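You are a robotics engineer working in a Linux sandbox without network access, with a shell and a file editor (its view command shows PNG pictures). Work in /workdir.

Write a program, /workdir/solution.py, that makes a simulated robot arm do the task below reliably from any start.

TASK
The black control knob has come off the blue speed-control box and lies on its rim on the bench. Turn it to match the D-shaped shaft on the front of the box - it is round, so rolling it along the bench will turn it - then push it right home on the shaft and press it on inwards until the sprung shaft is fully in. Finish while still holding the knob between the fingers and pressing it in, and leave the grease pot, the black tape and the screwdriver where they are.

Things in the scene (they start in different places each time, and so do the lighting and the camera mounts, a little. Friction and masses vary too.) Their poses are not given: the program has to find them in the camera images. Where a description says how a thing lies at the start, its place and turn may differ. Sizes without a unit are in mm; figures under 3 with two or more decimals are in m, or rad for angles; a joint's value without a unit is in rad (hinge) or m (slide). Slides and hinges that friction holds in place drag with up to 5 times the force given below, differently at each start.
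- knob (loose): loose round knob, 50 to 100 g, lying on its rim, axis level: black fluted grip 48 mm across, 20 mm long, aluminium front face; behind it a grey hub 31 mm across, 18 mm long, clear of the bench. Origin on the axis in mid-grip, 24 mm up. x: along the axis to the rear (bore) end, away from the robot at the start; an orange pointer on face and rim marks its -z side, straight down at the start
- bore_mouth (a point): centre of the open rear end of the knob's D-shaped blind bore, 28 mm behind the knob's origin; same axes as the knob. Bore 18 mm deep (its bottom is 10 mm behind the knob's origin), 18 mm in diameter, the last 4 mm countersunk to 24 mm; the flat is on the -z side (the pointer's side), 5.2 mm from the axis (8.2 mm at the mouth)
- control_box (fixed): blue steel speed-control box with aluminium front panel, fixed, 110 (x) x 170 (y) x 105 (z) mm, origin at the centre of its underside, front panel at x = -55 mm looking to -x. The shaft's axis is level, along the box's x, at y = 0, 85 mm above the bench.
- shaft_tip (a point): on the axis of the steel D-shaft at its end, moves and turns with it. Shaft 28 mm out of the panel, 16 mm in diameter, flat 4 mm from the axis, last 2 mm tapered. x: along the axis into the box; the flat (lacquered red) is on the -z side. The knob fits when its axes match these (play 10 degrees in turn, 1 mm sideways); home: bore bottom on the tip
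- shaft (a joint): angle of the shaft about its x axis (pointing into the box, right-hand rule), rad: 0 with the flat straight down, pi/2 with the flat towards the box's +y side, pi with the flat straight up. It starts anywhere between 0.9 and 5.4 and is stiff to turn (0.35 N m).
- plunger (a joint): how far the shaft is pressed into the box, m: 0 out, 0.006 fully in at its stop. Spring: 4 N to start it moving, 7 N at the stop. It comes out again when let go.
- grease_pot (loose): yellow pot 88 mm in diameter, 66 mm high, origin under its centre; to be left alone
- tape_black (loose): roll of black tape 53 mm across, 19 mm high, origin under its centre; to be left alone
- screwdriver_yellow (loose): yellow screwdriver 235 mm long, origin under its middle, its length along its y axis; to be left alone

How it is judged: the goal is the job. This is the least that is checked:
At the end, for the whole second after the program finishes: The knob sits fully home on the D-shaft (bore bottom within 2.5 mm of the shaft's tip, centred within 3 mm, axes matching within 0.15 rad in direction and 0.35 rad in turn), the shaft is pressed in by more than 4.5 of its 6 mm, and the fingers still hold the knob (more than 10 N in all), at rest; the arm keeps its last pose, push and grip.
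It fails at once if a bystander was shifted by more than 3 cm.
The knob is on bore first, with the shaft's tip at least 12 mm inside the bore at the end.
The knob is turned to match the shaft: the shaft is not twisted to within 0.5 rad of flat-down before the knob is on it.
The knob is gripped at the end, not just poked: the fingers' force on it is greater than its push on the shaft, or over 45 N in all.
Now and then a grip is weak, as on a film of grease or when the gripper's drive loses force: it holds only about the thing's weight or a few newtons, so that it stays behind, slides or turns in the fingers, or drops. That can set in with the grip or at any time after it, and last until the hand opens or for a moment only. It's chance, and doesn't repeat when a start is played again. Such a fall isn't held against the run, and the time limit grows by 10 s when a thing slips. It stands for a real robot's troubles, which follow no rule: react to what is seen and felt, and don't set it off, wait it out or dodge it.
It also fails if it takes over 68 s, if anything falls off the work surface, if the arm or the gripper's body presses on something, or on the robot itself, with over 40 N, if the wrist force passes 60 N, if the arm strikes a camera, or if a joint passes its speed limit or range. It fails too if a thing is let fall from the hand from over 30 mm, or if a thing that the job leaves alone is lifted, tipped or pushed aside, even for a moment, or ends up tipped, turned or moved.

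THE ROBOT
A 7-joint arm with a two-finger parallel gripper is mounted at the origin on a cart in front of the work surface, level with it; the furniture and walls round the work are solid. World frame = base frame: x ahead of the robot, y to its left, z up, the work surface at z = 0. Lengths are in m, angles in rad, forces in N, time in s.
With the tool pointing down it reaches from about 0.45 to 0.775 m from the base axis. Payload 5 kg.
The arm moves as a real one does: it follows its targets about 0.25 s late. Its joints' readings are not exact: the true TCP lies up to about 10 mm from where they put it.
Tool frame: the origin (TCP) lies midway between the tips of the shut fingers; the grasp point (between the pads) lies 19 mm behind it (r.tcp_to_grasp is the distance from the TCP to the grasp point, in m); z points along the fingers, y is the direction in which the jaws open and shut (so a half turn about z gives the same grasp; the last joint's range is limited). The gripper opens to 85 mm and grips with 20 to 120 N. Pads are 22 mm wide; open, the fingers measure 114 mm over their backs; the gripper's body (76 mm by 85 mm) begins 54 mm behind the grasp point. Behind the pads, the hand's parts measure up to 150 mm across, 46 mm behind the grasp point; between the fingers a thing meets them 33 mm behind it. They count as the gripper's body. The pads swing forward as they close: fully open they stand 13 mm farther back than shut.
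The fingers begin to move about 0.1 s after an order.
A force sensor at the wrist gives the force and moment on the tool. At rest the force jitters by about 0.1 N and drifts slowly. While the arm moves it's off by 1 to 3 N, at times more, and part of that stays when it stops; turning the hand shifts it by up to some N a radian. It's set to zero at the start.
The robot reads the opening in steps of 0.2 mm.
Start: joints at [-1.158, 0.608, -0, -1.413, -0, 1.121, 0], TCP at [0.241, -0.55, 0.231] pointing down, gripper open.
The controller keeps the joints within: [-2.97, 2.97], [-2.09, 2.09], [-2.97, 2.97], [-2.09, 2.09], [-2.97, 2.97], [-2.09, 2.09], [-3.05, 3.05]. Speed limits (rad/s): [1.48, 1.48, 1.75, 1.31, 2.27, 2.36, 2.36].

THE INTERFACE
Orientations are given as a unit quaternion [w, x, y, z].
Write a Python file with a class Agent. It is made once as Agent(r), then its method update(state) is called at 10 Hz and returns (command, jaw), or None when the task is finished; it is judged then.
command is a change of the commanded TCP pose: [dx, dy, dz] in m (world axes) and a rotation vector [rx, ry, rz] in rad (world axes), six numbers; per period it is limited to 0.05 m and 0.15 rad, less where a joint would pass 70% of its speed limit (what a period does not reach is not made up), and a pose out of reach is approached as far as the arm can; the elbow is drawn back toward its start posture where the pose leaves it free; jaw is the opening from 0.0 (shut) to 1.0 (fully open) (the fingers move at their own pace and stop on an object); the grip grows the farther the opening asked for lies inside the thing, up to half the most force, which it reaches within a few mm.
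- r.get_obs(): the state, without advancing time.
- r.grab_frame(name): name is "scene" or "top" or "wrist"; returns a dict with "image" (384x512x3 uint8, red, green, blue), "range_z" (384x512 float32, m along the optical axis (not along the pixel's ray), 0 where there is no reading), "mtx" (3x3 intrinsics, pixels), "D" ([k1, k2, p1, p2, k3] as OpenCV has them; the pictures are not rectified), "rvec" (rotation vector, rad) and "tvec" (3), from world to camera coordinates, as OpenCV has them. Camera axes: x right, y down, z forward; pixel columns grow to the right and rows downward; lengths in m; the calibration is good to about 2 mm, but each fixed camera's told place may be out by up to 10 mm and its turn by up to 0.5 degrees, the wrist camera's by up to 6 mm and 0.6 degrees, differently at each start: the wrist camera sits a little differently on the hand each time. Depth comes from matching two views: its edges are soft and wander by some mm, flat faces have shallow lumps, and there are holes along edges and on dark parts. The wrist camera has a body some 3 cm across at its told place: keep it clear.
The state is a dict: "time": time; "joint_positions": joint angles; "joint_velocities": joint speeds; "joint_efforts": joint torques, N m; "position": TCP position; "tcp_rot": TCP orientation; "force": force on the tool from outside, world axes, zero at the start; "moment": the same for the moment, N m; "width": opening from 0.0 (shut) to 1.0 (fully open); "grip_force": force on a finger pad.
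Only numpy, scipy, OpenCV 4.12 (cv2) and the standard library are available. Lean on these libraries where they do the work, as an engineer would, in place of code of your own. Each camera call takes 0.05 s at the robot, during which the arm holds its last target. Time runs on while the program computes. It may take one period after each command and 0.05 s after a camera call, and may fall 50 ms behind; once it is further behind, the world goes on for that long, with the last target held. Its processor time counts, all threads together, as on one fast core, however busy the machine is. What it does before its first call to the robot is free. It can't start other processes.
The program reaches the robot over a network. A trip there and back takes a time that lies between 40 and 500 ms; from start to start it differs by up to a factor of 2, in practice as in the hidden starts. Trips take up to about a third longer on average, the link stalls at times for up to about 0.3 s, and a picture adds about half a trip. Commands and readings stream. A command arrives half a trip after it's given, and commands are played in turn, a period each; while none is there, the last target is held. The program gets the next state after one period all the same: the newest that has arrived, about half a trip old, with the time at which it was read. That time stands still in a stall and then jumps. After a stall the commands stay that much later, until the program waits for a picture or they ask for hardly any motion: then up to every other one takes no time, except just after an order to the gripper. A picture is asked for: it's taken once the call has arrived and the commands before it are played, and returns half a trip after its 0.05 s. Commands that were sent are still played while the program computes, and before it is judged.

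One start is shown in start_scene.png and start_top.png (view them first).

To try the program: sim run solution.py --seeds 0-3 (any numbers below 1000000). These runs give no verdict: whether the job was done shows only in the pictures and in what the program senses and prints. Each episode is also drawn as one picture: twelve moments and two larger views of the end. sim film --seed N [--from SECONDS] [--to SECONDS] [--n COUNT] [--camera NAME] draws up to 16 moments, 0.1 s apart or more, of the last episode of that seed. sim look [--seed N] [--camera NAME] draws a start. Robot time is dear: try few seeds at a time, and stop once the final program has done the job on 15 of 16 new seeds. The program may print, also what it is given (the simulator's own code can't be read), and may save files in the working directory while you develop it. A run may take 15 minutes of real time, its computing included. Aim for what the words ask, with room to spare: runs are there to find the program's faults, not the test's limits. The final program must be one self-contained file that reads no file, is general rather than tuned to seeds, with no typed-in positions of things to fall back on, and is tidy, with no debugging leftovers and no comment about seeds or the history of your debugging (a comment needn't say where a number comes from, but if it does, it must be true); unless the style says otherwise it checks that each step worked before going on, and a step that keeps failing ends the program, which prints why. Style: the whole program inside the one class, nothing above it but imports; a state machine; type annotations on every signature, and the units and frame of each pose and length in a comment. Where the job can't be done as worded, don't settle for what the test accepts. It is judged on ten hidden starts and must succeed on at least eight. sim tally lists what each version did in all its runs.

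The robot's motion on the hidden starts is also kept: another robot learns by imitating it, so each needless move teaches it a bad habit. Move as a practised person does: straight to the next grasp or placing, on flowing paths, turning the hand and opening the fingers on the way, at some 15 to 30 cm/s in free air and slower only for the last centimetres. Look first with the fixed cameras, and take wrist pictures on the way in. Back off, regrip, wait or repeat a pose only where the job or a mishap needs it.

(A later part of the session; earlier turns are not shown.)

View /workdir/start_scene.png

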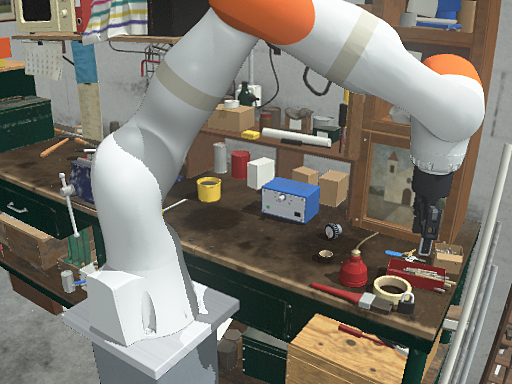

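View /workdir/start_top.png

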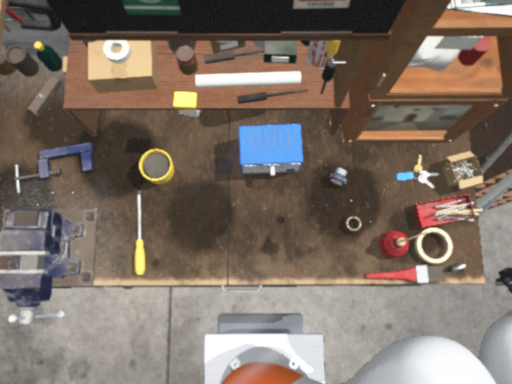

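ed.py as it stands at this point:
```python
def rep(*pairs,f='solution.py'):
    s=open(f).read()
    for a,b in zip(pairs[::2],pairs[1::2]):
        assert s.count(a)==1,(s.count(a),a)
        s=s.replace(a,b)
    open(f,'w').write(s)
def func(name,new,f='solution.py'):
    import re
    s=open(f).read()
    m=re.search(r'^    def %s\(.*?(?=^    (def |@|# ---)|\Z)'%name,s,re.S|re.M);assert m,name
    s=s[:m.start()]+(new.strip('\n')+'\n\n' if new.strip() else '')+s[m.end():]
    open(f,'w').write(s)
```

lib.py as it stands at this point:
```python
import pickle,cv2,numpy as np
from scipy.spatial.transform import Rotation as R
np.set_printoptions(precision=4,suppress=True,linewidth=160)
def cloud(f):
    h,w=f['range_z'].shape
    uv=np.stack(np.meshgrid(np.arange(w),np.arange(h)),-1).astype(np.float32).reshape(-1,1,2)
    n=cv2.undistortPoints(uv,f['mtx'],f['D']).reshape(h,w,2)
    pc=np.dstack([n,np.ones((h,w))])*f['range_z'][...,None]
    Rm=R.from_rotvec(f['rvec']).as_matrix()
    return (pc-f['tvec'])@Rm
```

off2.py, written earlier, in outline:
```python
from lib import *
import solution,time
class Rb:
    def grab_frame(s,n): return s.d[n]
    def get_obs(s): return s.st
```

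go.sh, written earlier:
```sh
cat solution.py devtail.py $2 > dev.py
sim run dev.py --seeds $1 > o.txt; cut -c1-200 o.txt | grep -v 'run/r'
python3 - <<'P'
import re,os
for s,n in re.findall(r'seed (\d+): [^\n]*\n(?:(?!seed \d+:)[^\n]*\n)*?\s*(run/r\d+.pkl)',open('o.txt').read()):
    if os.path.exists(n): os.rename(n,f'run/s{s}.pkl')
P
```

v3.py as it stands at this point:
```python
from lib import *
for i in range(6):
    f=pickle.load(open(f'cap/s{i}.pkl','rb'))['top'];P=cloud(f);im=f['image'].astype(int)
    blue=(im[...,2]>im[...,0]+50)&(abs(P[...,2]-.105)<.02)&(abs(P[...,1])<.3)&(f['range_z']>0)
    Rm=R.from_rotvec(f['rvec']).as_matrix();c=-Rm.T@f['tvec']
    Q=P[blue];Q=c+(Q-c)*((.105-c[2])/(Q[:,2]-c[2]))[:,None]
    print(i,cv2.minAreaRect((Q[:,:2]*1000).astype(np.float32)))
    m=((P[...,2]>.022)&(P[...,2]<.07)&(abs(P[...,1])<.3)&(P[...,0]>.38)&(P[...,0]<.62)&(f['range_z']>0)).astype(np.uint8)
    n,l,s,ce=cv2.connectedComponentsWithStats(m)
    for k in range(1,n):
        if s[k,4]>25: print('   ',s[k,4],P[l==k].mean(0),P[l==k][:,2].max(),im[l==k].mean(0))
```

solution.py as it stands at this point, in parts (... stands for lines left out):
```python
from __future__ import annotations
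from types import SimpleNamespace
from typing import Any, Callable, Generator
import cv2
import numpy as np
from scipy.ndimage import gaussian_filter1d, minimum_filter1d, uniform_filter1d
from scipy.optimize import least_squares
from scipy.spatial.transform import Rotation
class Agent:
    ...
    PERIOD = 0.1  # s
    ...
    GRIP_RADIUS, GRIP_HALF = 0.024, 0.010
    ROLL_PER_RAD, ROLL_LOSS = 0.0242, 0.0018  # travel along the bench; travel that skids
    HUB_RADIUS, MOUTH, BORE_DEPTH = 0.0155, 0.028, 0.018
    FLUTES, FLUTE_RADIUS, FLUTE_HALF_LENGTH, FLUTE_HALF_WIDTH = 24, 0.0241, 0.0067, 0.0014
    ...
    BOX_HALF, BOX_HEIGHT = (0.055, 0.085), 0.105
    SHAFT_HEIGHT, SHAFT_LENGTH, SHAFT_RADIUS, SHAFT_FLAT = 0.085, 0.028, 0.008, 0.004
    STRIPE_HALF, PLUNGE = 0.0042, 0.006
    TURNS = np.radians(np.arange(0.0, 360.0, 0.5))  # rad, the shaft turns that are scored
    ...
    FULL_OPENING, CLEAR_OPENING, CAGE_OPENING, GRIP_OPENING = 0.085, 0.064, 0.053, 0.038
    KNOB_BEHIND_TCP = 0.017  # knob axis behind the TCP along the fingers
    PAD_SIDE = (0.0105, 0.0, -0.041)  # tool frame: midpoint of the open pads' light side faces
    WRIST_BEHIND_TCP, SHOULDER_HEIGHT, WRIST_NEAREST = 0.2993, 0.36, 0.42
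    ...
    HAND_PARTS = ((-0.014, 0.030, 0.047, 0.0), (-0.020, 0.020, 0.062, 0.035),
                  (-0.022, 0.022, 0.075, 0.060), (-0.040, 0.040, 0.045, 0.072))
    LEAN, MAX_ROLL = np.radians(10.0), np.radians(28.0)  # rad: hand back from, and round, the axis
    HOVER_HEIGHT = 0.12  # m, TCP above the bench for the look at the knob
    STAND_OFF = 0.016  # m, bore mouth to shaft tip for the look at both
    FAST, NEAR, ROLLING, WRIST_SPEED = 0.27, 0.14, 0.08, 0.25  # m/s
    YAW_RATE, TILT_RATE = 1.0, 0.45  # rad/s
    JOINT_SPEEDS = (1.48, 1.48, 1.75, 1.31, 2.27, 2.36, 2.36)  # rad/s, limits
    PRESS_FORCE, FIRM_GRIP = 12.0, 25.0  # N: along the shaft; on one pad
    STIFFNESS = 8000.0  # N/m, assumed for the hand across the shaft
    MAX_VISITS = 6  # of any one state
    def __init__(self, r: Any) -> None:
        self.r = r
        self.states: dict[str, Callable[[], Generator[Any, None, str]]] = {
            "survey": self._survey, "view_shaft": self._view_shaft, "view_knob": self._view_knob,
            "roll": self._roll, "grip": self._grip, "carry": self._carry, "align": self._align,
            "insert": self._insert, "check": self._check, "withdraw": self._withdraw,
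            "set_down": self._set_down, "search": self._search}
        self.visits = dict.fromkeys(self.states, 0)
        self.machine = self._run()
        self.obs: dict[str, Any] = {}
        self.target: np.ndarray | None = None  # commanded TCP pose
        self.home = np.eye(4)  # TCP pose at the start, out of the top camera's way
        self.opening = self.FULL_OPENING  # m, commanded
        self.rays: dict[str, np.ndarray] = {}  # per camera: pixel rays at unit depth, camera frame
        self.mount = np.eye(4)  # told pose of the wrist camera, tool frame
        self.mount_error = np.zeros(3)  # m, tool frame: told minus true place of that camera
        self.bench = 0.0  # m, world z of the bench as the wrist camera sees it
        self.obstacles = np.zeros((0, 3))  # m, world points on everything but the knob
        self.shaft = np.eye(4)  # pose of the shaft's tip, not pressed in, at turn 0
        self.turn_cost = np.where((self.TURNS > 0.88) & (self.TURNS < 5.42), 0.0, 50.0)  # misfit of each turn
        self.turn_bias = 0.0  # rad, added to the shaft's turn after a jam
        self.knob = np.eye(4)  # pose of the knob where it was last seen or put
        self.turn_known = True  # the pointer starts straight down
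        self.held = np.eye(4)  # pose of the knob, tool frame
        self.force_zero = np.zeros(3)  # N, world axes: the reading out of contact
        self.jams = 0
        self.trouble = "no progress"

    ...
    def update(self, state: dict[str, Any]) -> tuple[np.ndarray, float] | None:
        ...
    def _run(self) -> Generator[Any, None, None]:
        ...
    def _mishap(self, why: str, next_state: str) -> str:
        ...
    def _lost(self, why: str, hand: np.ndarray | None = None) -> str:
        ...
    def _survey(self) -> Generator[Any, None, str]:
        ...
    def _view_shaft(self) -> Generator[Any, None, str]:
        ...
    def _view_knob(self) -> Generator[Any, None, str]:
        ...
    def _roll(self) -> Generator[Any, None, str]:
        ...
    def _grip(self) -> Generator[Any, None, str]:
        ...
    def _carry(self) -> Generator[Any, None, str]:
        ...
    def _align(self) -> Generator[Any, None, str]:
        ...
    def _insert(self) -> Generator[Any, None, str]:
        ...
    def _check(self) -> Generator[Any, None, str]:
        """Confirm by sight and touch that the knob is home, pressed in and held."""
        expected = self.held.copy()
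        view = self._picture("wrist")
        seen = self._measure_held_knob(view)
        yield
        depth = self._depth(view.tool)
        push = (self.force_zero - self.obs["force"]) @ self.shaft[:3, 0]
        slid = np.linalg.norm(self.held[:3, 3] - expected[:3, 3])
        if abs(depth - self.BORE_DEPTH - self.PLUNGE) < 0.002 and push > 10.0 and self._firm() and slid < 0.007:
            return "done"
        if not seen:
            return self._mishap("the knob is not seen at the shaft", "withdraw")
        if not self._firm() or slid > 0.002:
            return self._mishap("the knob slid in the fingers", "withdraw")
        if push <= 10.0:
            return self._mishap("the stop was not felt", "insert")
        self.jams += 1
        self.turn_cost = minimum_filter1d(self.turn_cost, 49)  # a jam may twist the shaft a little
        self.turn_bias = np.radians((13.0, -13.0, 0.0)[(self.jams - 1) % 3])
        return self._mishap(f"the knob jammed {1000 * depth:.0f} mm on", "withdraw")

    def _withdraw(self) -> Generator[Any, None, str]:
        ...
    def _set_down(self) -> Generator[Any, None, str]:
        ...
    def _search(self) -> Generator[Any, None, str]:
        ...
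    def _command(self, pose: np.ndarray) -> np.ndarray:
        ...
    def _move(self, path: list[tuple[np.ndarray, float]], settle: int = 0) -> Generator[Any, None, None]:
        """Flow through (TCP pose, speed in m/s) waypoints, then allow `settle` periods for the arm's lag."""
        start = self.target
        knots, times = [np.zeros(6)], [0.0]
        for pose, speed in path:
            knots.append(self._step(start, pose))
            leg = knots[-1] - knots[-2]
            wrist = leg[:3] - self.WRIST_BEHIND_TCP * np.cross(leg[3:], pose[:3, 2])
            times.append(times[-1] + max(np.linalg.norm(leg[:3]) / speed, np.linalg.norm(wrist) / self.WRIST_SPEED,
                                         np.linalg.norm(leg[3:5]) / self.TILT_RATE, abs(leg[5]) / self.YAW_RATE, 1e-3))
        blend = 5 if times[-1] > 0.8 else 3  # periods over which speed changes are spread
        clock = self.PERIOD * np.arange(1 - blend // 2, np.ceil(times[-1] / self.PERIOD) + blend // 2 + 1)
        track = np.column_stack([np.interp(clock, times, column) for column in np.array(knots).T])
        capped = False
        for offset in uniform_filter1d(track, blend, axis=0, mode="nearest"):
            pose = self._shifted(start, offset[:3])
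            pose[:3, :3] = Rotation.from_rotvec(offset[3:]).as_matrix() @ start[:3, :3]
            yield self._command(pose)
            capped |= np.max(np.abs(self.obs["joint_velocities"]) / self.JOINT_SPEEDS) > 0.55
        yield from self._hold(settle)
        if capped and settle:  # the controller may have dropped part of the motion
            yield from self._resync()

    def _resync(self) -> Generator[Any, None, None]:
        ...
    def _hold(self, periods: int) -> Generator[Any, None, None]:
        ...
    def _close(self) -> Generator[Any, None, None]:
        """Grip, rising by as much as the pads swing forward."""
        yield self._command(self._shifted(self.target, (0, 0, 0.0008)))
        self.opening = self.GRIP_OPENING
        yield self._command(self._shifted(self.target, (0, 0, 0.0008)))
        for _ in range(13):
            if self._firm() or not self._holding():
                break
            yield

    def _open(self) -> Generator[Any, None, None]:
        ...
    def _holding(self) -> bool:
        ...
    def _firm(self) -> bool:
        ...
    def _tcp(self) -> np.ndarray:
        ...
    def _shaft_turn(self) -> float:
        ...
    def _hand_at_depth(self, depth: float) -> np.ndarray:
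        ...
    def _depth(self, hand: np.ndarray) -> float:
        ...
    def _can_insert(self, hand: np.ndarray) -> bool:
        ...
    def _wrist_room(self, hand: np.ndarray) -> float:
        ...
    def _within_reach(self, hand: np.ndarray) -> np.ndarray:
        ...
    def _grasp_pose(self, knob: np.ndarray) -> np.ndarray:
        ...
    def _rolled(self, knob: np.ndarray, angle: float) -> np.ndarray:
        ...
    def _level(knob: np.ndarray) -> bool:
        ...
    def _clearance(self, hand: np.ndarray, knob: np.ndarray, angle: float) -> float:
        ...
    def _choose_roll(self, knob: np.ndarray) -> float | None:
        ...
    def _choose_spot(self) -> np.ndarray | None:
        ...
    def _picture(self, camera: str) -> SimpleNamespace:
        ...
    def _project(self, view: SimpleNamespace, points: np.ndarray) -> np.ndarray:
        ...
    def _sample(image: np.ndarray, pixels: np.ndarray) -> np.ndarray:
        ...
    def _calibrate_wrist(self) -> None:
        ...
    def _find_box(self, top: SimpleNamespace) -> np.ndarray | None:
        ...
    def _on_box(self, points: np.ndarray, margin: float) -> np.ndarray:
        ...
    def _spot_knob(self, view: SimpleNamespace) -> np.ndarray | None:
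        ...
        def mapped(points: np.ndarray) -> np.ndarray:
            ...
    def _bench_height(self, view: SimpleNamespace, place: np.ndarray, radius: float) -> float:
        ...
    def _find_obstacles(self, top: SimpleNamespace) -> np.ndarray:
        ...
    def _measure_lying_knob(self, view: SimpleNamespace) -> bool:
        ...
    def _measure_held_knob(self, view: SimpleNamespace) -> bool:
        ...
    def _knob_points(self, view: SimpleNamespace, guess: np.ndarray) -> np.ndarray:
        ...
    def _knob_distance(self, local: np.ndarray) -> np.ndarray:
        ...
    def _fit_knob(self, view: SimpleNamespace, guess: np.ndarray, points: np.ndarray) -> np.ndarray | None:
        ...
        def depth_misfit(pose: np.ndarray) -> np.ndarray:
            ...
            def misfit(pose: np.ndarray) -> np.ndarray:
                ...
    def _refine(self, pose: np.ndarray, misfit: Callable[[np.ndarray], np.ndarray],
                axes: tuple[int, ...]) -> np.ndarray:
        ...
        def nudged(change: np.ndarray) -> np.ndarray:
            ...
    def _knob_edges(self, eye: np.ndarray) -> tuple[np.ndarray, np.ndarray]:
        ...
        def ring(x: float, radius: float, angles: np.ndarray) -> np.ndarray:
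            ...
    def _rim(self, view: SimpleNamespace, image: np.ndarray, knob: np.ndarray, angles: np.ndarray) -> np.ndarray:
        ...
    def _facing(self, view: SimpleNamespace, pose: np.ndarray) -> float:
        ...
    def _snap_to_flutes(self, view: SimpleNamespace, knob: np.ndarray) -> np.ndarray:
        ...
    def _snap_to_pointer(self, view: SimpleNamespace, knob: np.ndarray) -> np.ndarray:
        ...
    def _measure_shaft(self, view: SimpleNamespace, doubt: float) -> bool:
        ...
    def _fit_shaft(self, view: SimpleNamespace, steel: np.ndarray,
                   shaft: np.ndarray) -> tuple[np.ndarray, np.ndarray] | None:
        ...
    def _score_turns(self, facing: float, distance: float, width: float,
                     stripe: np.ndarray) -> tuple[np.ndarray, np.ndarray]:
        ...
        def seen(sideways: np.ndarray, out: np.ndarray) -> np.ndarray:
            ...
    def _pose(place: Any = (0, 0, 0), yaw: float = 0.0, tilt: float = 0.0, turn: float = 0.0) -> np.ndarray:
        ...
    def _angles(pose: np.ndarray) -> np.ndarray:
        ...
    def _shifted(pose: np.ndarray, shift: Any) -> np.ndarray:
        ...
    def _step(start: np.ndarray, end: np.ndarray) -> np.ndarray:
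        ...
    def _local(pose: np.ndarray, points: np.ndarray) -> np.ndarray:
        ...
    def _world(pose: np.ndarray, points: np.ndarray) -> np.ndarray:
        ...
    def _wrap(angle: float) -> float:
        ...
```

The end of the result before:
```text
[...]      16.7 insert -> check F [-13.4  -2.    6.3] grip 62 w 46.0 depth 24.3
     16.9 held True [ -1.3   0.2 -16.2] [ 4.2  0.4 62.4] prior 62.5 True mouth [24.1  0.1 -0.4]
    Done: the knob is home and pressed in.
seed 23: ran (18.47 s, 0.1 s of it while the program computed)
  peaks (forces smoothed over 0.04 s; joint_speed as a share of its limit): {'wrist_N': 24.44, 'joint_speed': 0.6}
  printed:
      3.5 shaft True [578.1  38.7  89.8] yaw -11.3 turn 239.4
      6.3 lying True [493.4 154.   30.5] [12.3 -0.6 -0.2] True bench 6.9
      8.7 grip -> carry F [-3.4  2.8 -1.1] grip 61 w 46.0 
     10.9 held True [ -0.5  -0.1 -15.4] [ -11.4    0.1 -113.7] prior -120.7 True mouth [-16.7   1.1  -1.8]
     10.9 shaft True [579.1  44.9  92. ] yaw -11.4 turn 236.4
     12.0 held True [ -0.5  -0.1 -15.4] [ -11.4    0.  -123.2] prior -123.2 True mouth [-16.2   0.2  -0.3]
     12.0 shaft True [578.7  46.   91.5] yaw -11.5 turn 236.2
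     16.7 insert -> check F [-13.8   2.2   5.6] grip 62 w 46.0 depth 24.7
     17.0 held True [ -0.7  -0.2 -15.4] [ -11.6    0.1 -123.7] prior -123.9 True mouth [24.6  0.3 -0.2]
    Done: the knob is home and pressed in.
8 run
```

```bash
cd /workdir; python3 - <<'E'
from ed import *
rep("self.JOINT_SPEEDS) > 0.55","self.JOINT_SPEEDS) > 0.64",
'''        for _ in range(13):
            if self._firm() or not self._holding():
                break
''','''        touching = 0  # periods
        for _ in range(15):
            touching += self.obs["grip_force"] > 2.0
            if self._firm() or touching > 3 or not self._holding():
                break
''',
'''        if not self._firm() or slid > 0.002:
            return self._mishap("the knob slid in the fingers", "withdraw")''','''        if not self._firm() or slid > 0.002:
            return self._mishap("the grip is weak or the knob slid in it", "withdraw")''',
'''        expected = self.held.copy()
''','''        expected = self.held.copy()  # pose of the knob, tool frame
''',
'''        self.jams = 0
        self.trouble''','''        self.jams = 0  # in a row, since the knob's turn was last doubted
        self.trouble''')
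E
sed -n 1,56p solution.py; sed -n '/def _choose_spot/,/def _find_obstacles/p;/def _knob_points/,/def _rim/p' solution.py
```

```text
from __future__ import annotations

from types import SimpleNamespace
from typing import Any, Callable, Generator

import cv2
import numpy as np
from scipy.ndimage import gaussian_filter1d, minimum_filter1d, uniform_filter1d
from scipy.optimize import least_squares
from scipy.spatial.transform import Rotation


class Agent:
    """Rolls the knob to the shaft's angle between loose fingers, then grips it and presses it home.

    Lengths are in m, angles in rad, forces in N. A pose is a 4x4 matrix, in the world frame unless
    said otherwise. Knob and shaft frames: x along the axis towards the box, flat side at -z; their
    "turn" is the angle about x from flat-down. An insertion "depth" is how far the bore's mouth has
    passed the place of the shaft's unpressed tip. Each state is a generator that yields one command per
    control period (None to hold still) and returns the name of the next state.
    """

    PERIOD = 0.1  # s

    # Knob, m, knob frame.
    GRIP_RADIUS, GRIP_HALF = 0.024, 0.010
    ROLL_PER_RAD, ROLL_LOSS = 0.0242, 0.0018  # travel along the bench; travel that skids
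    HUB_RADIUS, MOUTH, BORE_DEPTH = 0.0155, 0.028, 0.018
    FLUTES, FLUTE_RADIUS, FLUTE_HALF_LENGTH, FLUTE_HALF_WIDTH = 24, 0.0241, 0.0067, 0.0014

    # Box and shaft, m, box frame and shaft frame.
    BOX_HALF, BOX_HEIGHT = (0.055, 0.085), 0.105
    SHAFT_HEIGHT, SHAFT_LENGTH, SHAFT_RADIUS, SHAFT_FLAT = 0.085, 0.028, 0.008, 0.004
    STRIPE_HALF, PLUNGE = 0.0042, 0.006
    TURNS = np.radians(np.arange(0.0, 360.0, 0.5))  # rad, the shaft turns that are scored

    # Hand and arm, m.
    FULL_OPENING, CLEAR_OPENING, CAGE_OPENING, GRIP_OPENING = 0.085, 0.064, 0.053, 0.038
    KNOB_BEHIND_TCP = 0.017  # knob axis behind the TCP along the fingers
    PAD_SIDE = (0.0105, 0.0, -0.041)  # tool frame: midpoint of the open pads' light side faces
    WRIST_BEHIND_TCP, SHOULDER_HEIGHT, WRIST_NEAREST = 0.2993, 0.36, 0.42
    # Parts of the hand round a caged knob, knob frame: (x from, x to, half width, lowest world z).
    HAND_PARTS = ((-0.014, 0.030, 0.047, 0.0), (-0.020, 0.020, 0.062, 0.035),
                  (-0.022, 0.022, 0.075, 0.060), (-0.040, 0.040, 0.045, 0.072))
    LEAN, MAX_ROLL = np.radians(10.0), np.radians(28.0)  # rad: hand back from, and round, the axis

    HOVER_HEIGHT = 0.12  # m, TCP above the bench for the look at the knob
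    STAND_OFF = 0.016  # m, bore mouth to shaft tip for the look at both
    FAST, NEAR, ROLLING, WRIST_SPEED = 0.27, 0.14, 0.08, 0.25  # m/s
    YAW_RATE, TILT_RATE = 1.0, 0.45  # rad/s
    JOINT_SPEEDS = (1.48, 1.48, 1.75, 1.31, 2.27, 2.36, 2.36)  # rad/s, limits
    PRESS_FORCE, FIRM_GRIP = 12.0, 25.0  # N: along the shaft; on one pad
    STIFFNESS = 8000.0  # N/m, assumed for the hand across the shaft
    MAX_VISITS = 6  # of any one state

    def __init__(self, r: Any) -> None:
    def _choose_spot(self) -> np.ndarray | None:
        """The nearest TCP pose that lays the held knob on its rim in front of the box, with a free lane."""
        turn = self._angles(self._pose(turn=np.pi) @ self.held)[2]  # with the hand upright
        spots = [self.shaft @ self._pose((x, y, 0), turn=turn)  # m, shaft frame
                 for x in np.arange(-0.05, -0.15, -0.015) for y in np.arange(-0.18, 0.19, 0.03)]
        for spot in sorted(spots, key=lambda pose: np.linalg.norm(pose[:2, 3] - self.target[:2, 3])):
            spot[2, 3] = self.bench + self.GRIP_RADIUS
            for droop in (0.0, 0.12):  # rad; from this little the knob rocks back onto its rim
                hand = spot @ self._pose(turn=-turn) @ self._pose(tilt=droop, turn=turn) @ np.linalg.inv(self.held)
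                if self._wrist_room(hand) > 0.0 and self._choose_roll(spot) is not None:
                    return hand
        return None

    # ------------------------------------------------------------------ pictures

    def _picture(self, camera: str) -> SimpleNamespace:
        """Take a picture: colours, world points per pixel (m) and the poses of camera and tool."""
        frame = self.r.grab_frame(camera)
        self.obs = self.r.get_obs()
        depth = frame["range_z"]
        if camera not in self.rays:
            pixels = np.indices(depth.shape, np.float32)[::-1].reshape(2, -1).T[:, None]
            rays = cv2.undistortPoints(np.ascontiguousarray(pixels), frame["mtx"], frame["D"])
            self.rays[camera] = np.dstack([rays.reshape(*depth.shape, 2), np.ones_like(depth)])
        to_camera = self._shifted(np.eye(4), frame["tvec"])
        to_camera[:3, :3] = Rotation.from_rotvec(frame["rvec"]).as_matrix()
        eye = np.linalg.inv(to_camera)
        tool = eye @ np.linalg.inv(self.mount)
        if camera == "wrist":
            eye = self._shifted(eye, -tool[:3, :3] @ self.mount_error)
        rgb = frame["image"].astype(np.float32)
        red, green, blue = cv2.split(rgb)
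        redness = red - 2 * green + blue
        spread = cv2.morphologyEx(cv2.medianBlur(depth, 3), cv2.MORPH_GRADIENT, np.ones((3, 3), np.uint8))
        return SimpleNamespace(
            rgb=rgb, redness=redness, warmth=red - blue, grey=2 * np.minimum(red, blue) - np.maximum(red, blue),
            points=cv2.transform(self.rays[camera] * depth[..., None], eye[:3]), valid=depth > 0,
            smooth=(depth > 0) & (spread < 0.02 * depth), eye=eye, tool=tool, mtx=frame["mtx"], dist=frame["D"])

    def _project(self, view: SimpleNamespace, points: np.ndarray) -> np.ndarray:
        """Pixels (column, row) of world points."""
        local = self._local(view.eye, points.reshape(-1, 3))
        pixels, _ = cv2.projectPoints(local, np.zeros(3), np.zeros(3), view.mtx, view.dist)
        return pixels.reshape(*points.shape[:-1], 2)

    @staticmethod
    def _sample(image: np.ndarray, pixels: np.ndarray) -> np.ndarray:
        return cv2.remap(image, pixels.astype(np.float32), None, cv2.INTER_LINEAR, borderMode=cv2.BORDER_REPLICATE)

    def _calibrate_wrist(self) -> None:
        """Take the told mount of the wrist camera, and its error from where the open pads appear."""
        view = self._picture("wrist")
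        self.mount = np.linalg.inv(self._tcp()) @ view.eye
        points, light = self._local(self._tcp(), view.points[view.valid]), view.rgb.min(axis=2)[view.valid]
        pads = []  # m, tool frame
        for side in (-1, 1):
            finger = (points[:, 2] < 0.0) & (points[:, 2] > -0.06) & (np.abs(side * points[:, 1] - 0.046) < 0.016)
            if finger.sum() < 500:
                return
            pads.append(np.median(points[finger & (light > np.percentile(light[finger], (20, 95)).mean())], axis=0))
        self.mount_error = np.clip(np.mean(pads, axis=0) - self.PAD_SIDE, -0.007, 0.007)

    def _find_box(self, top: SimpleNamespace) -> np.ndarray | None:
        """Pose of the shaft's tip at turn 0, from the box's blue lid."""
        blue = ((top.warmth < -35) & (top.warmth < -0.3 * top.rgb[..., 2])).astype(np.uint8)
        blue = cv2.morphologyEx(blue, cv2.MORPH_CLOSE, np.ones((3, 3)))
        blue = cv2.morphologyEx(blue, cv2.MORPH_OPEN, np.ones((5, 5)))
        for outline in cv2.findContours(blue, cv2.RETR_EXTERNAL, cv2.CHAIN_APPROX_NONE)[0]:
            if cv2.contourArea(outline) < 500:
                continue
            lid = cv2.drawContours(np.zeros_like(blue), [outline], 0, 1, cv2.FILLED).astype(bool)
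            height = np.median(top.points[lid & top.valid, 2])
            rays, eye = self.rays["top"][lid] @ top.eye[:3, :3].T, top.eye[:3, 3]
            flat = (eye + rays * (height - eye[2]) / rays[:, 2:])[:, :2]
            variances, axes = np.linalg.eigh(np.cov(flat.T))
            if abs(height - self.BOX_HEIGHT) < 0.03 and np.allclose(np.sqrt(3 * variances), self.BOX_HALF, atol=0.012):
                box = self._pose((*flat.mean(axis=0), 0.0), np.arctan(axes[1, 0] / axes[0, 0]))
                return box @ self._pose((-self.BOX_HALF[0] - self.SHAFT_LENGTH, 0, self.SHAFT_HEIGHT))
        return None

    def _on_box(self, points: np.ndarray, margin: float) -> np.ndarray:
        """Which world points lie over the box, grown by `margin` (m)."""
        local = self._local(self.shaft, points) - (self.SHAFT_LENGTH + self.BOX_HALF[0], 0, 0)
        return np.all(np.abs(local[..., :2]) < np.add(self.BOX_HALF, margin), axis=-1)

    def _spot_knob(self, view: SimpleNamespace) -> np.ndarray | None:
        """Rough pose of the knob: a lone, knob-sized, raised patch of grey and black."""
        cell, size = 0.003, 280  # m, and cells: a map of the bench ahead of the robot
        corner = np.array([0.30, -cell * size / 2])  # m, world x, y

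        def mapped(points: np.ndarray) -> np.ndarray:
            filled = np.histogram2d(*(points[:, :2] - corner).T, bins=size, range=[(0, cell * size)] * 2)[0] > 0
            return cv2.morphologyEx(filled.astype(np.float32), cv2.MORPH_CLOSE, np.ones((2, 2)))

        height = view.points[..., 2] - self._bench_height(view, self.shaft[:2, 3], 0.3)
        raised = view.valid & (height > 0.012) & (height < 0.08)
        neutral = raised & (height < 0.065) & (np.abs(view.warmth) < 6 + 0.12 * view.rgb[..., 0])
        points, light = view.points[neutral], view.grey[neutral]
        keep = ~self._on_box(points, 0.008) & (np.hypot(points[:, 0], points[:, 1]) < 0.72)
        points, light = points[keep], light[keep]
        grey, coloured = mapped(points), mapped(view.points[raised & (view.warmth > 0.5 * view.rgb[..., 0])])
        score = 2 * cv2.blur(grey, (13, 13)) - 2 * cv2.blur(grey, (29, 29)) - 5 * cv2.blur(coloured, (29, 29))
        if score.max() < 0.6:
            return None
        centre = corner + cell * (np.array(np.unravel_index(np.argmax(score), score.shape)) + 0.5)
        near = np.flatnonzero(np.linalg.norm(points[:, :2] - centre, axis=1) < 0.032)
        near = near[::max(1, len(near) // 300)]
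        points, light = points[near, :2], light[near]
        middle = points.mean(axis=0)
        glow = (light - np.median(light)) @ np.exp(-np.sum((points[:, None] - points) ** 2, axis=2) / 0.008 ** 2)
        hub = points[glow > 0.6 * glow.max()].mean(axis=0) - middle
        return self._pose((*middle, self.GRIP_RADIUS), np.arctan2(hub[1], hub[0])) @ self._pose((-0.005, 0, 0))

    def _bench_height(self, view: SimpleNamespace, place: np.ndarray, radius: float) -> float:
        """World z (m) at which this picture shows the bench within `radius` (m) of a world x, y."""
        points = view.points[::3, ::3][view.valid[::3, ::3]]
        heights = points[(np.abs(points[:, 2]) < 0.025) & (np.linalg.norm(points[:, :2] - place, axis=1) < radius), 2]
        return float(np.median(heights)) if len(heights) > 50 else self.bench

    def _find_obstacles(self, top: SimpleNamespace) -> np.ndarray:
    def _knob_points(self, view: SimpleNamespace, guess: np.ndarray) -> np.ndarray:
        """World points near the guessed knob that are not on the fingers, the box or the shaft."""
        points = view.points[::2, ::2][view.smooth[::2, ::2]]
        points = points[np.linalg.norm(points - (guess @ (0.005, 0, 0, 1))[:3], axis=1) < 0.045]
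        tool, shaft = self._local(view.tool, points), self._local(self.shaft, points)
        fingers = (tool[:, 2] < 0.003) & (np.abs(tool[:, 1]) > self.obs["width"] * self.FULL_OPENING / 2 - 0.003)
        on_shaft = (shaft[:, 0] > -0.003) & (np.hypot(shaft[:, 1], shaft[:, 2]) < 0.012)
        points = points[~(fingers | on_shaft | self._on_box(points, 0.003))]
        return points[::max(1, len(points) // 250)]

    def _knob_distance(self, local: np.ndarray) -> np.ndarray:
        """Signed distance (m) of knob-frame points from the knob's surface."""
        x, radius = local[:, 0], np.hypot(local[:, 1], local[:, 2])
        grip = np.maximum(radius - self.GRIP_RADIUS, np.abs(x) - self.GRIP_HALF)
        hub = np.maximum(radius - self.HUB_RADIUS, np.abs(x - self.MOUTH / 2) - self.MOUTH / 2)
        bore = np.maximum(radius - np.clip(0.75 * x - 0.009, 0.009, 0.012), self.GRIP_HALF - x)
        return np.maximum(np.minimum(grip, hub), -bore)

    def _fit_knob(self, view: SimpleNamespace, guess: np.ndarray, points: np.ndarray) -> np.ndarray | None:
        """Pose of the knob from its depth points, refined on the edges of its hub and flutes."""
        if len(points) < 60:
            return None

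        def depth_misfit(pose: np.ndarray) -> np.ndarray:
            return self._knob_distance(self._local(pose, points)) / 0.0015

        knob = self._refine(guess, depth_misfit, (1, 2))
        if np.mean(np.abs(depth_misfit(knob)) < 1.35) < 0.65:
            return None
        knob = self._snap_to_flutes(view, knob)
        for reach in (4.0, 2.5):  # pixels
            model, outward = self._knob_edges(self._local(knob, view.eye[:3, 3]))
            pixels = self._project(view, self._world(knob, model))
            normals = self._project(view, self._world(knob, model + 0.0002 * outward)) - pixels
            normals /= np.linalg.norm(normals, axis=1, keepdims=True)
            steps = np.arange(-reach, reach + 0.1, 0.25)
            profiles = self._sample(view.grey, pixels[:, None] + steps[:, None] * normals[:, None])
            fall = -gaussian_filter1d(profiles, 2.0, order=1)
            found = (fall.max(axis=1) > 3.0) & (np.abs(steps[fall.argmax(axis=1)]) < reach)
            if found.mean() < 0.5:
                return None
            edges = (pixels + steps[fall.argmax(axis=1), None] * normals)[found]

            def misfit(pose: np.ndarray) -> np.ndarray:
                gaps = np.sum((self._project(view, self._world(pose, model[found])) - edges) * normals[found], axis=1)
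                spread = np.clip(gaps, -1.5, 1.5).mean()  # pixels: common to all edges, as from overexposure
                return np.r_[(gaps - spread) / 0.4, depth_misfit(pose)]

            knob = self._refine(knob, misfit, (0, 1, 2))
        return self._snap_to_pointer(view, knob) if np.median(np.abs(misfit(knob)[:len(edges)])) < 1.5 else None

    def _refine(self, pose: np.ndarray, misfit: Callable[[np.ndarray], np.ndarray],
                axes: tuple[int, ...]) -> np.ndarray:
        """Robust least squares on a pose's place and on its turn about the given axes of its own."""
        def nudged(change: np.ndarray) -> np.ndarray:
            step, rotation = self._shifted(np.eye(4), 0.001 * change[:3]), np.zeros(3)
            rotation[list(axes)] = 0.05 * change[3:]
            step[:3, :3] = cv2.Rodrigues(rotation)[0]
            return pose @ step

        fit = least_squares(lambda change: misfit(nudged(change)), np.zeros(3 + len(axes)), loss="cauchy",
                            max_nfev=20, ftol=1e-3)
        return nudged(fit.x)

    def _knob_edges(self, eye: np.ndarray) -> tuple[np.ndarray, np.ndarray]:
        """Light-to-dark edges seen from `eye`: points (m) and directions to the dark side, knob frame."""
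        def ring(x: float, radius: float, angles: np.ndarray) -> np.ndarray:
            return np.column_stack([np.full(len(angles), x), radius * np.sin(angles), -radius * np.cos(angles)])

        facing, ahead = np.arctan2(eye[1], -eye[2]), np.array([1.0, 0.0, 0.0])
        flutes = (np.arange(self.FLUTES) + 0.5) * 2 * np.pi / self.FLUTES
        flutes = flutes[(np.cos(flutes - facing) > 0.65) & (np.cos(flutes) < 0.98)]
        arc = facing + np.linspace(-1.2, 1.2, 13)
        flanks = facing + np.arccos(self.HUB_RADIUS / np.hypot(eye[1], eye[2])) * np.array([-1.0, 1.0])
        parts = [(ring(self.GRIP_HALF, self.HUB_RADIUS, arc), -ahead)] if eye[0] > 0.02 else []
        parts.append((ring(self.MOUTH, self.HUB_RADIUS, arc + np.pi * (eye[0] > self.MOUTH)), ahead))
        parts += [(ring(x, self.HUB_RADIUS, flanks), ring(0.0, 1.0, flanks)) for x in np.linspace(0.013, 0.026, 6)]
        for side in (-1, 1):
            parts.append((ring(side * self.FLUTE_HALF_LENGTH, self.FLUTE_RADIUS, flutes), side * ahead))
            border = flutes + side * self.FLUTE_HALF_WIDTH / self.FLUTE_RADIUS
            parts += [(ring(x, self.FLUTE_RADIUS, border), ring(0.0, side, flutes + np.pi / 2))
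                      for x in (-0.005, 0.0, 0.005)]
        return np.vstack([p for p, _ in parts]), np.vstack([np.broadcast_to(d, p.shape) for p, d in parts])

    def _rim(self, view: SimpleNamespace, image: np.ndarray, knob: np.ndarray, angles: np.ndarray) -> np.ndarray:
```

```bash
cd /workdir; python3 - <<'E'
from ed import *
rep("# rad; from this little the knob rocks back onto its rim","# rad: leaving the hub end a little low eases the reach",
"# travel along the bench; travel that skids","# travel along the bench per rad; travel lost to skidding")
s=open('solution.py').read()
s=s.replace("        if score.max() < 0.6:\n","        i=np.unravel_index(np.argmax(score),score.shape);o=score.copy();o[max(0,i[0]-15):i[0]+15,max(0,i[1]-15):i[1]+15]=0;print('knob %.2f next %.2f'%(score.max(),o.max()),end=' | ')\n        if score.max() < 0.6:\n")
s=s.replace("            if abs(height - self.BOX_HEIGHT) < 0.03","            if abs(height-.105)<.05: print('box %.3f'%height,(np.sqrt(3*variances)*1000).round(),end=' ')\n            if abs(height - self.BOX_HEIGHT) < 0.03")
open('probe.py','w').write(s)
from lib import *
import probe
from off2 import Rb
for i in range(24):
    f=pickle.load(open(f'cap/s{i}.pkl','rb'))['top'] if i<20 else pickle.load(open(f'run/s{i}.pkl','rb'))[0][0]['f']
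    r=Rb();r.d={'top':f};r.st={};a=probe.Agent(r);v=a._picture('top');a.shaft=a._find_box(v);a._spot_knob(v)
    if i%2: print()
E
```

```text
box 0.112 [55. 86.] knob 1.27 next 0.47 | box 0.100 [55. 85.] knob 1.41 next 0.63 | 
box 0.107 [56. 86.] knob 1.39 next 0.30 | box 0.107 [55. 86.] knob 1.42 next 0.09 | 
box 0.092 [55. 87.] knob 1.38 next 0.38 | box 0.095 [56. 86.] knob 1.30 next 0.40 | 
box 0.109 [55. 85.] knob 1.40 next 0.16 | box 0.100 [56. 86.] knob 1.30 next 0.16 | 
box 0.102 [55. 86.] knob 1.39 next 0.04 | box 0.105 [56. 86.] knob 1.35 next 0.19 | 
box 0.104 [56. 86.] knob 1.38 next 0.40 | box 0.094 [56. 86.] knob 1.42 next 0.16 | 
box 0.098 [55. 86.] knob 1.34 next 0.45 | box 0.109 [56. 86.] knob 1.42 next 0.21 | 
box 0.108 [55. 86.] knob 1.29 next 0.43 | box 0.102 [55. 86.] knob 1.40 next 0.28 | 
box 0.110 [56. 86.] knob 1.33 next 0.12 | box 0.099 [55. 85.] knob 1.36 next 0.16 | 
box 0.095 [55. 86.] knob 1.31 next 0.36 | box 0.098 [55. 86.] knob 1.43 next 0.54 | 
box 0.110 [55. 86.] knob 1.23 next 0.16 | box 0.119 [56. 86.] knob 1.35 next 0.36 | 
box 0.108 [56. 86.] knob 1.38 next 0.25 | box 0.103 [55. 86.] knob 1.45 next 0.13 |
```

```bash
cd /workdir; sed -i 's/if score.max() < 0.6:/if score.max() < 0.8:/' solution.py; md5sum solution.py; sim run solution.py --seeds 1000-1007
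```

```text
a68f4cc83b10cbfe1e922a0edbc02130  solution.py
seed 1000: ran (16.8 s, 0.06 s of it while the program computed)
  peaks (forces smoothed over 0.04 s; joint_speed as a share of its limit): {'wrist_N': 23.5, 'joint_speed': 0.36}
  printed:
    Done: the knob is home and pressed in.
seed 1001: ran (16.41 s, 0.06 s of it while the program computed)
  peaks (forces smoothed over 0.04 s; joint_speed as a share of its limit): {'wrist_N': 23.08, 'joint_speed': 0.57}
  printed:
    Done: the knob is home and pressed in.
seed 1002: ran (18.82 s, 0.1 s of it while the program computed)
  peaks (forces smoothed over 0.04 s; joint_speed as a share of its limit): {'wrist_N': 23.55, 'joint_speed': 0.58}
  printed:
    Done: the knob is home and pressed in.
seed 1003: ran (15.01 s, 0.11 s of it while the program computed)
  peaks (forces smoothed over 0.04 s; joint_speed as a share of its limit): {'wrist_N': 21.48, 'joint_speed': 0.59}
  printed:
    Done: the knob is home and pressed in.
seed 1004: ran (16.55 s)
  peaks (forces smoothed over 0.04 s; joint_speed as a share of its limit): {'wrist_N': 23.13, 'joint_speed': 0.56}
  printed:
    Done: the knob is home and pressed in.
seed 1005: ran (15.66 s)
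  peaks (forces smoothed over 0.04 s; joint_speed as a share of its limit): {'wrist_N': 22.18, 'joint_speed': 0.69}
  printed:
    Done: the knob is home and pressed in.
seed 1006: ran (16.47 s)
  peaks (forces smoothed over 0.04 s; joint_speed as a share of its limit): {'wrist_N': 23.38, 'joint_speed': 0.34}
  printed:
    9.3 s: the grip went weak -> carry
    Done: the knob is home and pressed in.
seed 1007: ran (16.12 s, 0.06 s of it while the program computed)
  peaks (forces smoothed over 0.04 s; joint_speed as a share of its limit): {'wrist_N': 20.57, 'joint_speed': 0.5}
  printed:
    Done: the knob is home and pressed in.
seed 1000 drawn, picture: /workdir/pics/film_62_1000.png
seed 1001 drawn, picture: /workdir/pics/film_62_1001.png
seed 1002 drawn, picture: /workdir/pics/film_62_1002.png
seed 1003 drawn, picture: /workdir/pics/film_62_1003.png
seed 1004 drawn, picture: /workdir/pics/film_62_1004.png
seed 1005 drawn, picture: /workdir/pics/film_62_1005.png
seed 1006 drawn, picture: /workdir/pics/film_62_1006.png
seed 1007 drawn, picture: /workdir/pics/film_62_1007.png
8 run
```

```bash
cd /workdir; sim run solution.py --seeds 1008-1015 | grep -v drawn; python3 - <<'E'
import cv2,glob,numpy as np
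o=[]
for s in range(1000,1016):
    im=cv2.imread(glob.glob(f'pics/film_*_{s}.png')[0]);w=im[675+200:,130:470];t=im[675+120:675+320,730:1070]
    a=np.vstack([w,t]);cv2.putText(a,str(s),(5,20),0,.7,(0,255,255),2);o.append(cv2.convertScaleAbs(a,alpha=1.6))
while len(o)%6:o.append(o[0]*0)
cv2.imwrite('t.png',np.vstack([np.hstack(o[i:i+6]) for i in range(0,18,6)]))
E
```

View /workdir/t.png

```text
seed 1008: ran (16.51 s, 0.06 s of it while the program computed)
  peaks (forces smoothed over 0.04 s; joint_speed as a share of its limit): {'wrist_N': 24.17, 'joint_speed': 0.6}
  printed:
    Done: the knob is home and pressed in.
seed 1009: ran (17.4 s, 0.05 s of it while the program computed)
  peaks (forces smoothed over 0.04 s; joint_speed as a share of its limit): {'wrist_N': 25.57, 'joint_speed': 0.52}
  printed:
    Done: the knob is home and pressed in.
seed 1010: ran (15.16 s, 0.05 s of it while the program computed)
  peaks (forces smoothed over 0.04 s; joint_speed as a share of its limit): {'wrist_N': 20.94, 'joint_speed': 0.51}
  printed:
    Done: the knob is home and pressed in.
seed 1011: ran (14.97 s, 0.11 s of it while the program computed)
  peaks (forces smoothed over 0.04 s; joint_speed as a share of its limit): {'wrist_N': 23.45, 'joint_speed': 0.45}
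  printed:
    Done: the knob is home and pressed in.
seed 1012: ran (16.1 s)
  peaks (forces smoothed over 0.04 s; joint_speed as a share of its limit): {'wrist_N': 24.5, 'joint_speed': 0.62}
  printed:
    Done: the knob is home and pressed in.
seed 1013: ran (15.42 s)
  peaks (forces smoothed over 0.04 s; joint_speed as a share of its limit): {'wrist_N': 23.03, 'joint_speed': 0.55}
  printed:
    Done: the knob is home and pressed in.
seed 1014: ran (22.58 s, 0.1 s of it while the program computed)
  peaks (forces smoothed over 0.04 s; joint_speed as a share of its limit): {'wrist_N': 23.01, 'joint_speed': 0.31}
  printed:
    11.2 s: the grip is weak or the knob slid in it -> withdraw
    12.2 s: the knob sits badly in the fingers -> set_down
    Done: the knob is home and pressed in.
seed 1015: ran (15.86 s, 0.11 s of it while the program computed)
  peaks (forces smoothed over 0.04 s; joint_speed as a share of its limit): {'wrist_N': 23.27, 'joint_speed': 0.63}
  printed:
    Done: the knob is home and pressed in.
8 run
```

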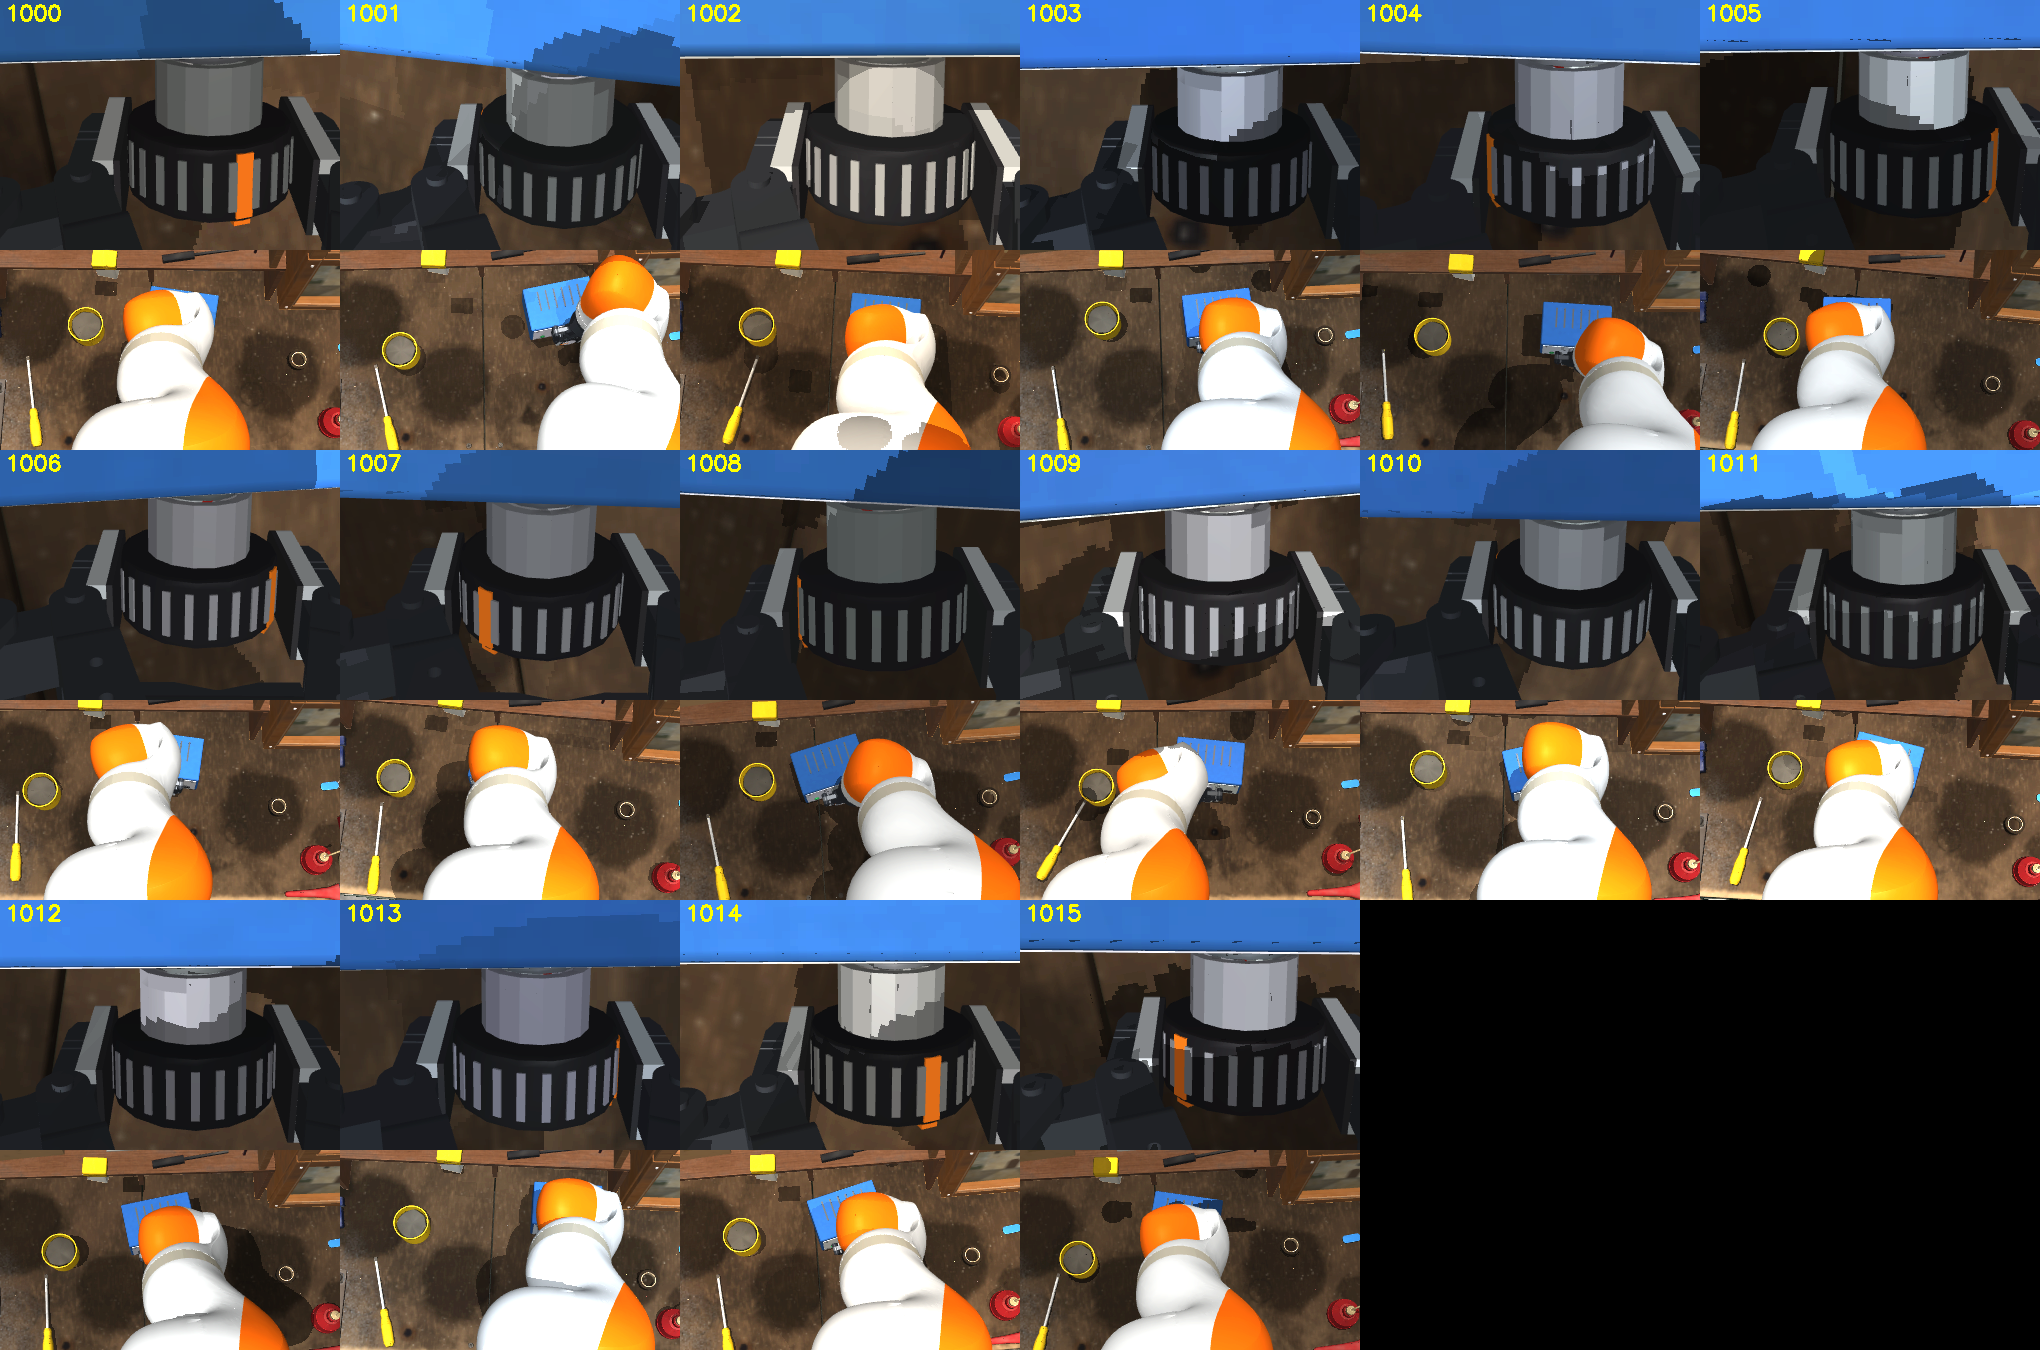

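```bash
cd /workdir; sim tally | tail -8; md5sum solution.py; mkdir -p dev_files; mv cap run *.pkl cap.py dev.py devtail.py ed.py ex*.py f_*.py go.sh lg.py lib.py off?.py probe.py show.py v*.py z.py o.txt s.png t.png dev_files/; rm -rf __pycache__; ls; grep -n -i -E "debug|seed|pickle|open\(\"" solution.py
```

```text
version 8, dev.py: 3 runs, on seeds 10-12; peak wrist force 65 N, highest fall 40 mm, largest shift of a thing to be left alone 0 mm
version 9, dev.py: 1 runs, on seeds 11; peak wrist force 24 N, highest fall 28 mm, largest shift of a thing to be left alone 0 mm
version 10, dev.py: 2 runs, on seeds 13-14; peak wrist force 10 N, highest fall 34 mm, largest shift of a thing to be left alone 0 mm
version 11, dev.py: 3 runs, on seeds 13-15; peak wrist force 24 N, highest fall 1 mm, largest shift of a thing to be left alone 0 mm
version 12, dev.py: 2 runs, on seeds 4-5; peak wrist force 28 N, highest fall 0 mm, largest shift of a thing to be left alone 0 mm
version 13, dev.py: 1 runs, on seeds 13; peak wrist force 23 N, highest fall 0 mm, largest shift of a thing to be left alone 0 mm
version 14, dev.py: 8 runs, on seeds 16-23; peak wrist force 24 N, highest fall 0 mm, largest shift of a thing to be left alone 0 mm
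version 15, solution.py as it stands: 16 runs, on seeds 1000-1015; peak wrist force 26 N, highest fall 0 mm, largest shift of a thing to be left alone 0 mm
a68f4cc83b10cbfe1e922a0edbc02130  solution.py
dev_files
pics
solution.py
start_scene.png
start_top.png
```

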